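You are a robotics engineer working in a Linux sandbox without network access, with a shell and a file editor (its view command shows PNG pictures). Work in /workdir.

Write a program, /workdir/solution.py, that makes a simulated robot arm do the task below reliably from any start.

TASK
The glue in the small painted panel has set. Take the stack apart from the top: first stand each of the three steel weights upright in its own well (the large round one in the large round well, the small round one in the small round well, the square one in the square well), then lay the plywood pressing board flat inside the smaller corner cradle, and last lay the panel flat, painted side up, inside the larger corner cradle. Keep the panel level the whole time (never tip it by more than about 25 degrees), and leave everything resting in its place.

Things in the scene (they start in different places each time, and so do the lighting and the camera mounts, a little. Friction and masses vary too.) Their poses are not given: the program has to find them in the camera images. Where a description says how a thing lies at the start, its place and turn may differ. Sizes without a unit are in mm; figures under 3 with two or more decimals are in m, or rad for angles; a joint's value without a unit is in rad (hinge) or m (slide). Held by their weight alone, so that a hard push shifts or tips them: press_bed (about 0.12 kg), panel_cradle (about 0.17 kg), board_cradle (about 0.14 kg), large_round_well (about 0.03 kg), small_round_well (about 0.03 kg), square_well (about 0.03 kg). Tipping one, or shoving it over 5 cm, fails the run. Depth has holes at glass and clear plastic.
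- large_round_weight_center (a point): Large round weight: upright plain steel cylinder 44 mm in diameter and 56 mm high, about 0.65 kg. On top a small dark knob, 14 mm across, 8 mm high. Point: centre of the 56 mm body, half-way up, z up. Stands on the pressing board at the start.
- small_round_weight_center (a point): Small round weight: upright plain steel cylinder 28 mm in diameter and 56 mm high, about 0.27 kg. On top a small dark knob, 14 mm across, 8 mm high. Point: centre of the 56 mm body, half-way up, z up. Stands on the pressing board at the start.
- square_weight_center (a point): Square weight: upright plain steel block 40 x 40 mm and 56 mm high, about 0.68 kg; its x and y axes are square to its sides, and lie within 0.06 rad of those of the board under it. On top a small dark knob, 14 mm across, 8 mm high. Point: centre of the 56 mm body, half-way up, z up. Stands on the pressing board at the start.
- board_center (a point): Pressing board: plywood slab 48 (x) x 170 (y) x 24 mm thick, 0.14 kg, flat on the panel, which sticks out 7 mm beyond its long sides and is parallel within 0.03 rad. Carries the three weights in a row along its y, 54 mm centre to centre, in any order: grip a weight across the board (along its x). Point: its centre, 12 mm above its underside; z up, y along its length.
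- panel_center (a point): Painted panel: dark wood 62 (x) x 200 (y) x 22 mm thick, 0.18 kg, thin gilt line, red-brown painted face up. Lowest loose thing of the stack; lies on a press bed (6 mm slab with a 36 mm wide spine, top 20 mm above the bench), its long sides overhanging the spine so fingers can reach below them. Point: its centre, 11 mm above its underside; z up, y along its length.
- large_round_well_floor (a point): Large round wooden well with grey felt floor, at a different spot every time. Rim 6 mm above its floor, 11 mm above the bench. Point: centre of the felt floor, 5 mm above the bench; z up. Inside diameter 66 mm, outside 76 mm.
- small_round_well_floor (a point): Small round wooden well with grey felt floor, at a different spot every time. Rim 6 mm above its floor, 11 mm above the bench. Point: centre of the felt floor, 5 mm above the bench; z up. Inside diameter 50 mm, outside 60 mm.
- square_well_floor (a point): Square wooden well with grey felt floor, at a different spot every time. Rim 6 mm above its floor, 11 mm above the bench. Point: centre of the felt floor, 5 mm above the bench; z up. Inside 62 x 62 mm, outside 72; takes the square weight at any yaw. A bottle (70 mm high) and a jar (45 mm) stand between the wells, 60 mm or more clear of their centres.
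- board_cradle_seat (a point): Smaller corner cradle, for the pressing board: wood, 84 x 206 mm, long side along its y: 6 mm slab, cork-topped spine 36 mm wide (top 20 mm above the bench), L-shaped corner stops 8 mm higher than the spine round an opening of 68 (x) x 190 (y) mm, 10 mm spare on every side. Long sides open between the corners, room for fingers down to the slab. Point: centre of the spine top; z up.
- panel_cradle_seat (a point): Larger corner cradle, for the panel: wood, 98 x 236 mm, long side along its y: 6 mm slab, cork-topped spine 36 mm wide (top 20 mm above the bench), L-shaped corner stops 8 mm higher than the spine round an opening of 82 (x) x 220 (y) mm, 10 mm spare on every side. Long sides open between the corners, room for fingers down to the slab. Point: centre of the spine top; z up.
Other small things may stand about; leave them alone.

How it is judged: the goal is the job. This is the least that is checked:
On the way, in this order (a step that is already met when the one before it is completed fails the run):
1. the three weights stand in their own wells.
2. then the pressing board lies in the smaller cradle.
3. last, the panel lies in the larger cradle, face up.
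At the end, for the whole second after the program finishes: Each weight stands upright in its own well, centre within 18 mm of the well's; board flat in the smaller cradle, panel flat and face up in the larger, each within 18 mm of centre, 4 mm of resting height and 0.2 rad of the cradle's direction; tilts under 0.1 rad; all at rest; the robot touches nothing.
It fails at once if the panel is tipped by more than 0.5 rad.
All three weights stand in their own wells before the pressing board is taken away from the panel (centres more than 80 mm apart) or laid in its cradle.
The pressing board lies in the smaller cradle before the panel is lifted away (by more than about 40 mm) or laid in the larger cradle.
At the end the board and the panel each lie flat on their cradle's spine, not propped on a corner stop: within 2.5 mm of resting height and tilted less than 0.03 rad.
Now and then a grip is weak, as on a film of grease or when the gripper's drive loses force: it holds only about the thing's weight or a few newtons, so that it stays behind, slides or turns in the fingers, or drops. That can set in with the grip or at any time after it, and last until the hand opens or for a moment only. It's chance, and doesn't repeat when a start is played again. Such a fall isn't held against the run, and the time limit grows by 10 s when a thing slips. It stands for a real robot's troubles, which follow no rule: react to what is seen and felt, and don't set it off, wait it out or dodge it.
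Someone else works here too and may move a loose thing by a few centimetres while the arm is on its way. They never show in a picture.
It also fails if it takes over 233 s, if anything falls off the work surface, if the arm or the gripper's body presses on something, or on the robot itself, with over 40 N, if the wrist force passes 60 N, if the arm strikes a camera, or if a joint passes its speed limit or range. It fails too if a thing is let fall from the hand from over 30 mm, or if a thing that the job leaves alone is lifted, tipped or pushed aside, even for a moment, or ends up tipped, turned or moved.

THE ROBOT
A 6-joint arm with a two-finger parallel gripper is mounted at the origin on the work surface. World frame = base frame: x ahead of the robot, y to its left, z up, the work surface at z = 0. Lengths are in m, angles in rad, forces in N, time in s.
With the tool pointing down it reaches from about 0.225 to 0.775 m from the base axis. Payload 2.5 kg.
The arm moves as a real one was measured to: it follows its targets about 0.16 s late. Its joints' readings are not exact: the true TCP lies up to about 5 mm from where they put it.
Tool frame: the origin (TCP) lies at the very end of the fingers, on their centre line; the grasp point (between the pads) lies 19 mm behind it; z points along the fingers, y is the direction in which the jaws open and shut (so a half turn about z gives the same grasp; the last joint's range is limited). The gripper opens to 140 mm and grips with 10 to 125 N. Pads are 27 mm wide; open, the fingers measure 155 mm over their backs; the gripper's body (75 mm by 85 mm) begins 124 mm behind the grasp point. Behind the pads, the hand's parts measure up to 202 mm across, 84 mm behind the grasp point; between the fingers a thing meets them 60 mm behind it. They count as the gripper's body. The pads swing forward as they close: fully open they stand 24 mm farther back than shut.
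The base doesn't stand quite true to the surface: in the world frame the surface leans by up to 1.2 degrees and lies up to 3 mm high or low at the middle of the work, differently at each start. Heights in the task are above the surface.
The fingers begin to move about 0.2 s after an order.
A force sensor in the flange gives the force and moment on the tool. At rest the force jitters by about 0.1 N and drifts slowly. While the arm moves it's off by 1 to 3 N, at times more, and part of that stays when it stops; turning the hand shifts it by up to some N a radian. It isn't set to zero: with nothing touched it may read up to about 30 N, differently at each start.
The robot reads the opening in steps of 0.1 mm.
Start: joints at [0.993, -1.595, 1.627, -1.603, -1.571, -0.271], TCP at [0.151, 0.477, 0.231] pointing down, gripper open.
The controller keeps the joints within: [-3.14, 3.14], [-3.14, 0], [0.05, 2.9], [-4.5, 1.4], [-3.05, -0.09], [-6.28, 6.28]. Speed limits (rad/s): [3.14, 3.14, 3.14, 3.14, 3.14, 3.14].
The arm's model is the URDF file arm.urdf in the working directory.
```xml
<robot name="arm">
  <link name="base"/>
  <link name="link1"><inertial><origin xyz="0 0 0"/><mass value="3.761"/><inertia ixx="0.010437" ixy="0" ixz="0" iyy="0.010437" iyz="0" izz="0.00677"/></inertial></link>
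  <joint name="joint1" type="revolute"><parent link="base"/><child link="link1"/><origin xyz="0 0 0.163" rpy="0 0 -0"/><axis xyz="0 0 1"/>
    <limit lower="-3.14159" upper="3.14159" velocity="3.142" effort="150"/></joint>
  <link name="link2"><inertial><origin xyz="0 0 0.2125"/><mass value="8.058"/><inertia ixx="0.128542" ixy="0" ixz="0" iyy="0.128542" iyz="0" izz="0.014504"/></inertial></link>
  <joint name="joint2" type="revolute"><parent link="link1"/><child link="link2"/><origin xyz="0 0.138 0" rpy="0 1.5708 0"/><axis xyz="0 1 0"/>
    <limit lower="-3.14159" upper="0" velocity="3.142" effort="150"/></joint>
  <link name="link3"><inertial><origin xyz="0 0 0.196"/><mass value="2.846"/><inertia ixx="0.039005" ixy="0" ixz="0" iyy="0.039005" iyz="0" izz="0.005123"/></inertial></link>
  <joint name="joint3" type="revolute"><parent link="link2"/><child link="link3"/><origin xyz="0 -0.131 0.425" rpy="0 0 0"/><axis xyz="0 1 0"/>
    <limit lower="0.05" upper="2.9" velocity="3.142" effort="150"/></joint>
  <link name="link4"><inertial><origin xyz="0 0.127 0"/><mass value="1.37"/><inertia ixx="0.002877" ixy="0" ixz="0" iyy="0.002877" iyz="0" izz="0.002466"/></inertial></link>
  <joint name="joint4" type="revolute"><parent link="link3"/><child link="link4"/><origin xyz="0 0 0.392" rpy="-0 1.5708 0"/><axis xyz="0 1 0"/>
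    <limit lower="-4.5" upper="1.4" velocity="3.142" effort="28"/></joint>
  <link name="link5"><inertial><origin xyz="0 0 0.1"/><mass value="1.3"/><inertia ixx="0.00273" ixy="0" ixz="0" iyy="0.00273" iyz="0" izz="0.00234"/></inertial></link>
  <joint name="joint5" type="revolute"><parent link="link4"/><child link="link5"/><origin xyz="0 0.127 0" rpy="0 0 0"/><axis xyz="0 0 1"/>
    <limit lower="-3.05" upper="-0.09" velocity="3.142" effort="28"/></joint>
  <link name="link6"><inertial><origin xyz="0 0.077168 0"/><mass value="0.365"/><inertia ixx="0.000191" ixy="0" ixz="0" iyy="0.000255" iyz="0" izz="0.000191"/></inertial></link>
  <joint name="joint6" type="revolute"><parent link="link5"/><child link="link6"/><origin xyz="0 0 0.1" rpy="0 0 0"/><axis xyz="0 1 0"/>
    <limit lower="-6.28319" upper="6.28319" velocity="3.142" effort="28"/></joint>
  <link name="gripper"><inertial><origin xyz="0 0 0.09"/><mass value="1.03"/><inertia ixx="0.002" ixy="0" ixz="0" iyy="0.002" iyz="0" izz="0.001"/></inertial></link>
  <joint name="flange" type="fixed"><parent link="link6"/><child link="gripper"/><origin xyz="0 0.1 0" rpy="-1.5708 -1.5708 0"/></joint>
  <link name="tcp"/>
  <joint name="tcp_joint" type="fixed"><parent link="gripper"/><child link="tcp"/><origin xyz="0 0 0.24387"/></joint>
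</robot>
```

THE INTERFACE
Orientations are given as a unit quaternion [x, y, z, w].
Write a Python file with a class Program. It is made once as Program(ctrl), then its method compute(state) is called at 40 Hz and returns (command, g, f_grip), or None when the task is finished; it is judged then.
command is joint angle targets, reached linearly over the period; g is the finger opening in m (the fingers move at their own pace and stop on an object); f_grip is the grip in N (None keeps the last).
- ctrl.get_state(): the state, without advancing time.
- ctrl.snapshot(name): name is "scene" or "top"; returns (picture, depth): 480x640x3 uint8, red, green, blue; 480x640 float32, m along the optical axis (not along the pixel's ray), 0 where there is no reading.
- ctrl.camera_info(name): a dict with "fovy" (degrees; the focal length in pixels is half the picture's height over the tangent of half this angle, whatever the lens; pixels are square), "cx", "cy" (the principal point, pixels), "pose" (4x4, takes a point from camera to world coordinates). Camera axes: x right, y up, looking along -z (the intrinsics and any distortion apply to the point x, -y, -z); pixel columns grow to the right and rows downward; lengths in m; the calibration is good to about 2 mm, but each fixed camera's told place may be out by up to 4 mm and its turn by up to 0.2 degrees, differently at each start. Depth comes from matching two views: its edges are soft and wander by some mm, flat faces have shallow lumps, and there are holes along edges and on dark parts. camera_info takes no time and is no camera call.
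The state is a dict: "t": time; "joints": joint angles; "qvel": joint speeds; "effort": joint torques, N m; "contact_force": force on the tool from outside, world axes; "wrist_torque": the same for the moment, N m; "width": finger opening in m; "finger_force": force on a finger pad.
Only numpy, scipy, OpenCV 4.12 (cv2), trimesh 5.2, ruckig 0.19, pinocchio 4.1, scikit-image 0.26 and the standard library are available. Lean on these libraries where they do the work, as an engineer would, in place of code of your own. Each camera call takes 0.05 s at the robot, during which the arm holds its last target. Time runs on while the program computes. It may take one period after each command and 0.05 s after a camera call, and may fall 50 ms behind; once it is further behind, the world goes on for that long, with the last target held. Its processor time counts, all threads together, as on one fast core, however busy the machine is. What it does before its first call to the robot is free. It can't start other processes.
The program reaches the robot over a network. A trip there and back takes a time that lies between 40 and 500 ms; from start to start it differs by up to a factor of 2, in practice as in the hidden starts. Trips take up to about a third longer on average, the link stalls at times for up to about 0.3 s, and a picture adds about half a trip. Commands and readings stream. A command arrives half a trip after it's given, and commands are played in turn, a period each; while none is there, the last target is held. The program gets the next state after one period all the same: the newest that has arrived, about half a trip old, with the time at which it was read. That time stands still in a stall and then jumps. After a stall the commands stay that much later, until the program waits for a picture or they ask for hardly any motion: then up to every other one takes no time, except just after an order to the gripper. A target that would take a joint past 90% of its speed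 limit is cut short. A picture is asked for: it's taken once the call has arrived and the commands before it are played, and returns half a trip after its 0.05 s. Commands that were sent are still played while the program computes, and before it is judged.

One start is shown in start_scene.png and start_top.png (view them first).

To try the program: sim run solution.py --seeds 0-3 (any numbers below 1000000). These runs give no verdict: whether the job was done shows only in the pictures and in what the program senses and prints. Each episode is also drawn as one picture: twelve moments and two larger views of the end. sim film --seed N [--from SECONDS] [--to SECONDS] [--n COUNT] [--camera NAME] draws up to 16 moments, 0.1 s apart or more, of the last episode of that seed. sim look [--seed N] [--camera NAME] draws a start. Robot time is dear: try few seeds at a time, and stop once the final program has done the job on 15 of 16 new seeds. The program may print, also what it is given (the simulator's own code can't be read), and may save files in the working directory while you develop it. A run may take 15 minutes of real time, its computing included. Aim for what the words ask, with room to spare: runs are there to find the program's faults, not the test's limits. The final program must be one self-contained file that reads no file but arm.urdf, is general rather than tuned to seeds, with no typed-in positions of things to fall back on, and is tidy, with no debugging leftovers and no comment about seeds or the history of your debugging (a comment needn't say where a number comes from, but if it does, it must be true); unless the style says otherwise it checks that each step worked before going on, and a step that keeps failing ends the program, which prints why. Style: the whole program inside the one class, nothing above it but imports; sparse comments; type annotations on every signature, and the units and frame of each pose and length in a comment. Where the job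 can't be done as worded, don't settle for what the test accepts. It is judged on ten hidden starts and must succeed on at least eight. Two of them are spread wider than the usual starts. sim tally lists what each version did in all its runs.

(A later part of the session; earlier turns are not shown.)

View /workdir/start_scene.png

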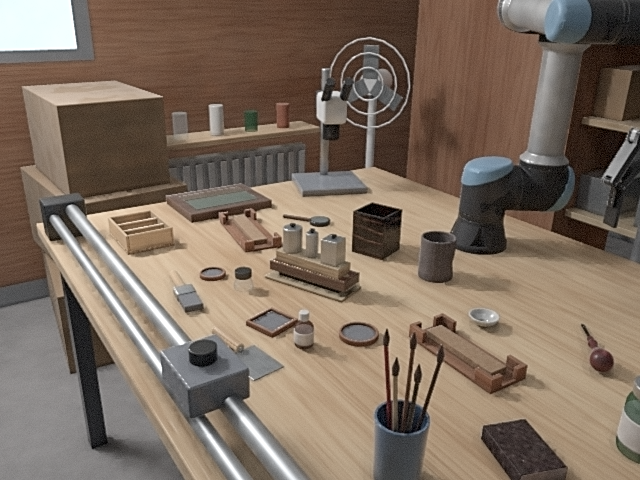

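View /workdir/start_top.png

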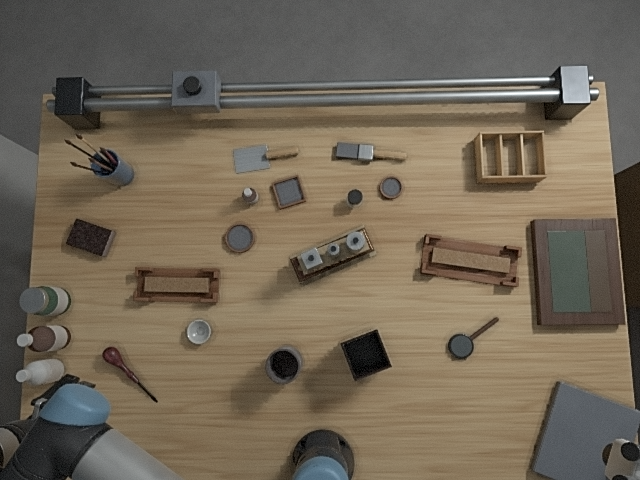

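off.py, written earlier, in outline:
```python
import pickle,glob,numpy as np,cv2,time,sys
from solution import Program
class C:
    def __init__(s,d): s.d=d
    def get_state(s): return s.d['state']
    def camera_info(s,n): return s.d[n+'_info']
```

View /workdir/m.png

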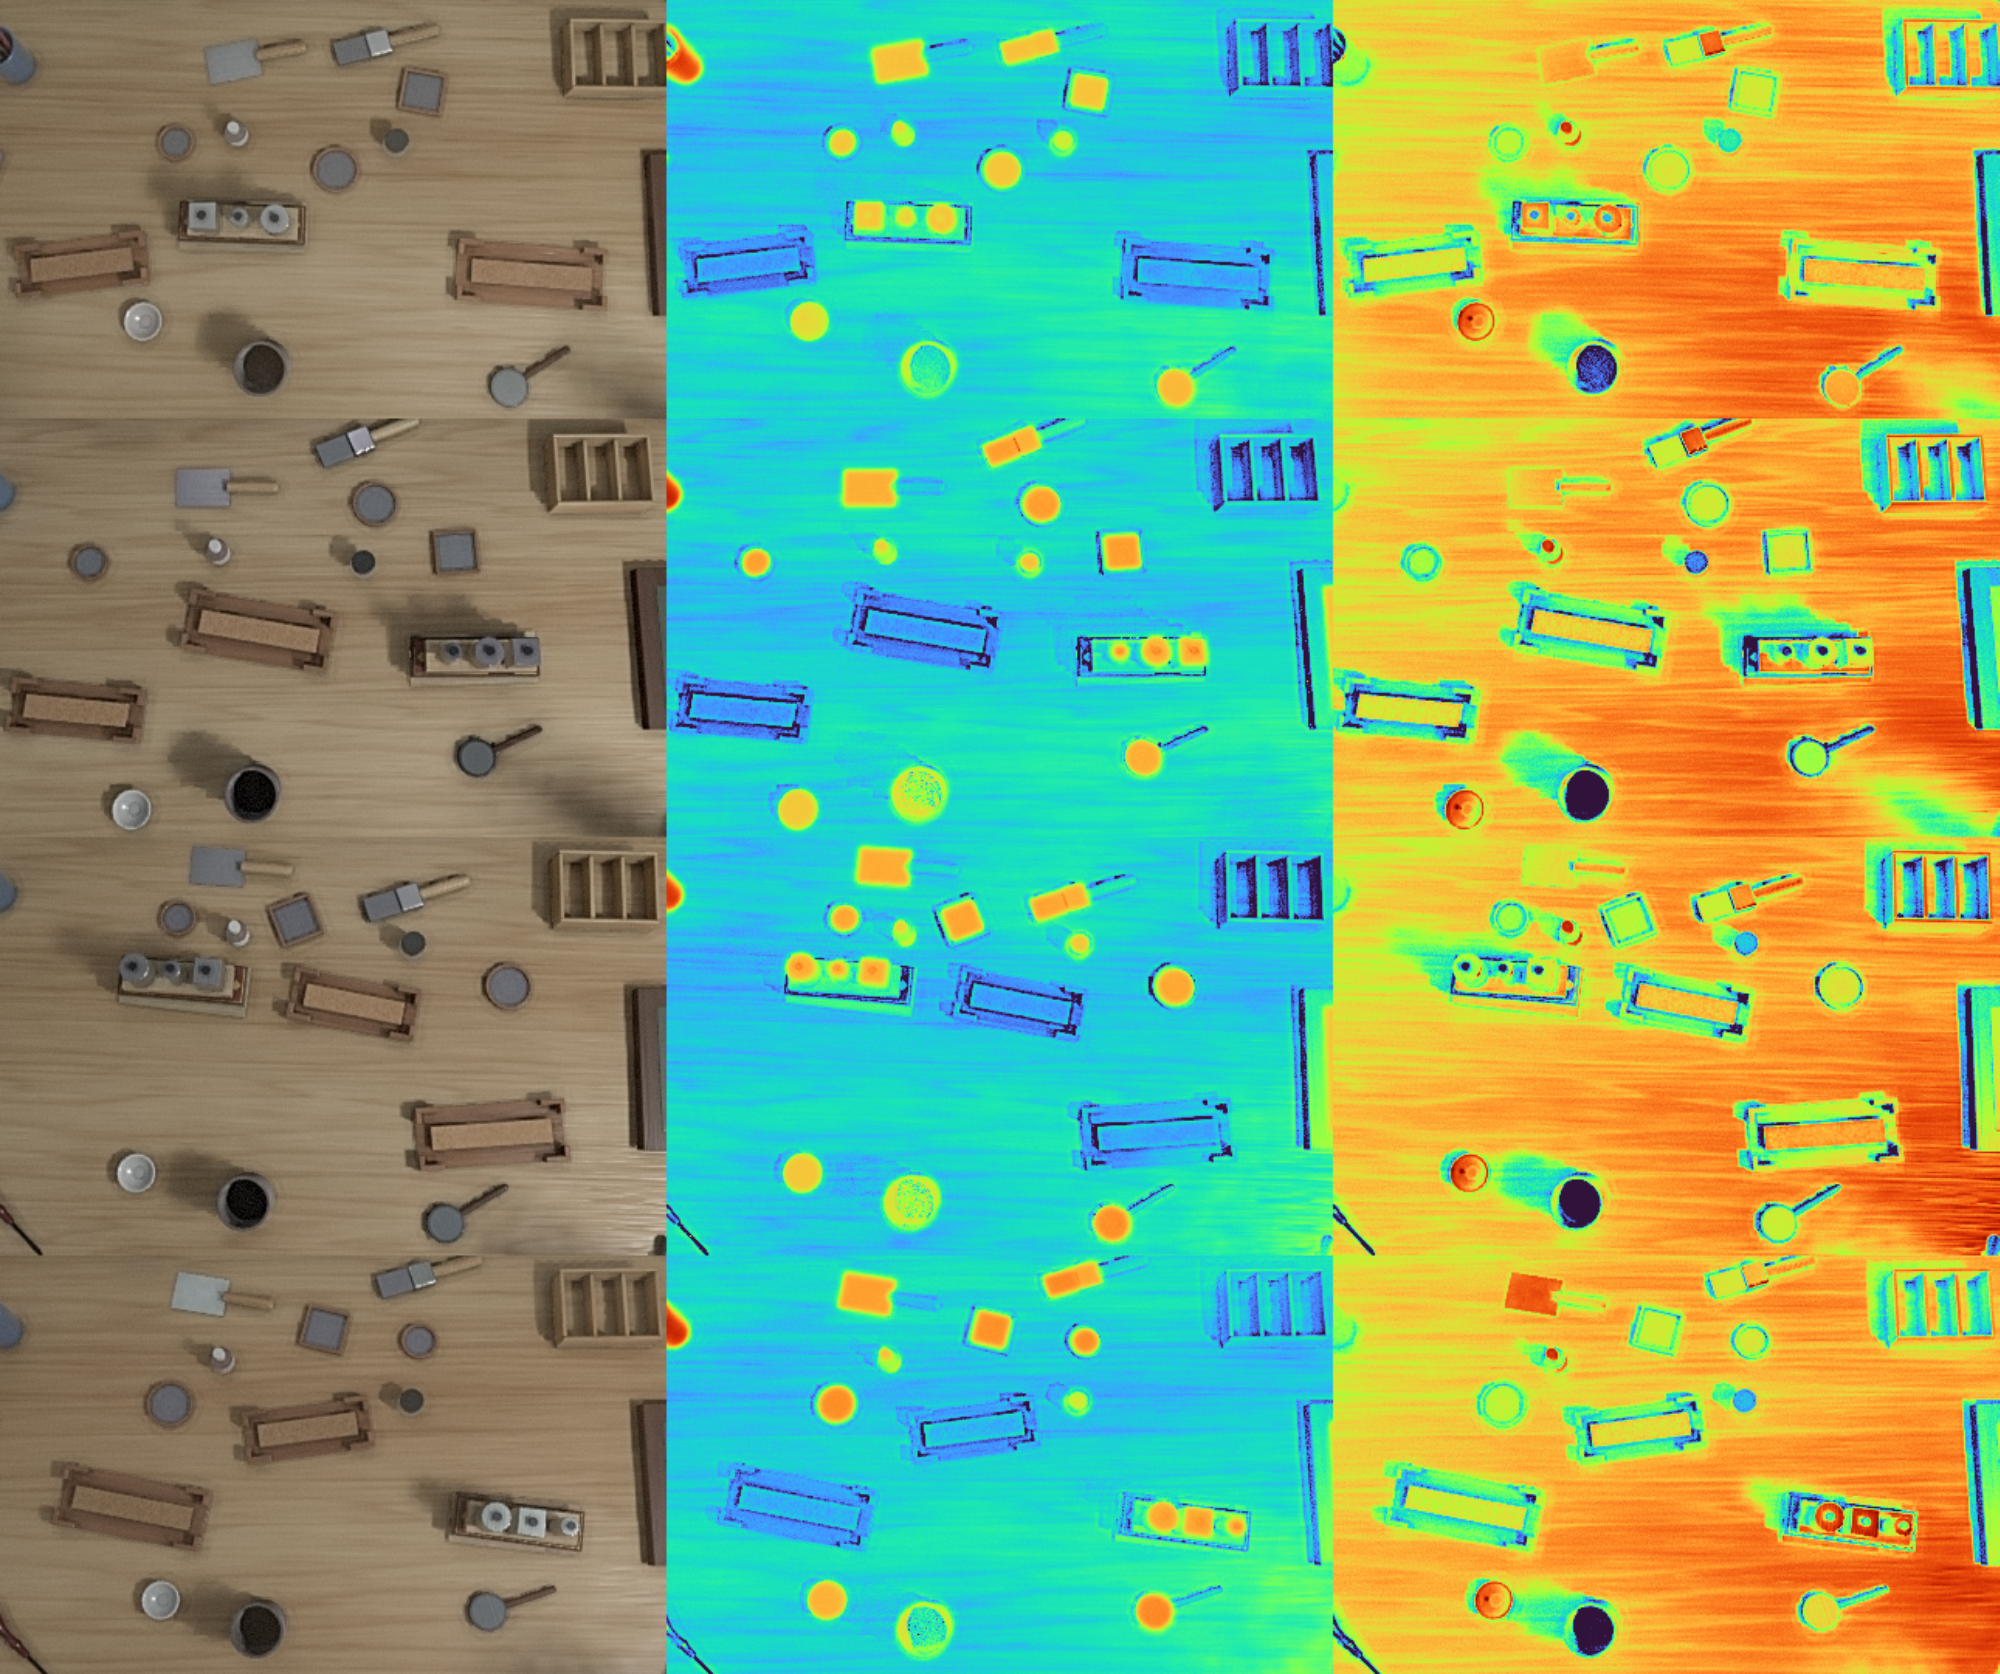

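```bash
cd /workdir; cat > v7.py <<'E'
from off import *
rows=[]
for f in sorted(glob.glob('data/g_*.pkl')):
    d=pickle.load(open(f,'rb'));p=Program(C(d));p.digest(*d['top'][0],True)
    c=np.array(p.candidates('large weight',.122,np.array([.45,0]),.6));print(len(c),len(p.candidates('small weight',.122,np.array([.45,0]),.6)));c=c[:,:2].mean(0)
    g=np.stack(np.meshgrid(np.arange(-.06,.06,.0007),np.arange(-.11,.11,.0007),indexing='ij'),-1)+c;P=p.project(np.dstack([g,np.full(g.shape[:2],.122)]))
    r=lambda im:cv2.remap(im,P,None,cv2.INTER_CUBIC)
    cm=lambda a:cv2.applyColorMap(np.uint8(np.clip(a,0,1)*255),cv2.COLORMAP_TURBO)
    rows.append(np.hstack([r(d['top'][0][0][...,::-1].copy()),cm((r(p.layers[0])+.2)/.8),cm((r(p.layers[3])-.06)/.08)]))
cv2.imwrite('m.png',np.vstack([np.hstack(rows[i:i+2]) for i in range(0,16,2)]))
E
python v7.py | paste -s
```

View /workdir/m.png

```text
2 3	2 3	3 3	2 3	2 3	2 3	2 3	3 3	2 3	2 3	2 3	2 3	2 3	2 3	2 3	3 3
```

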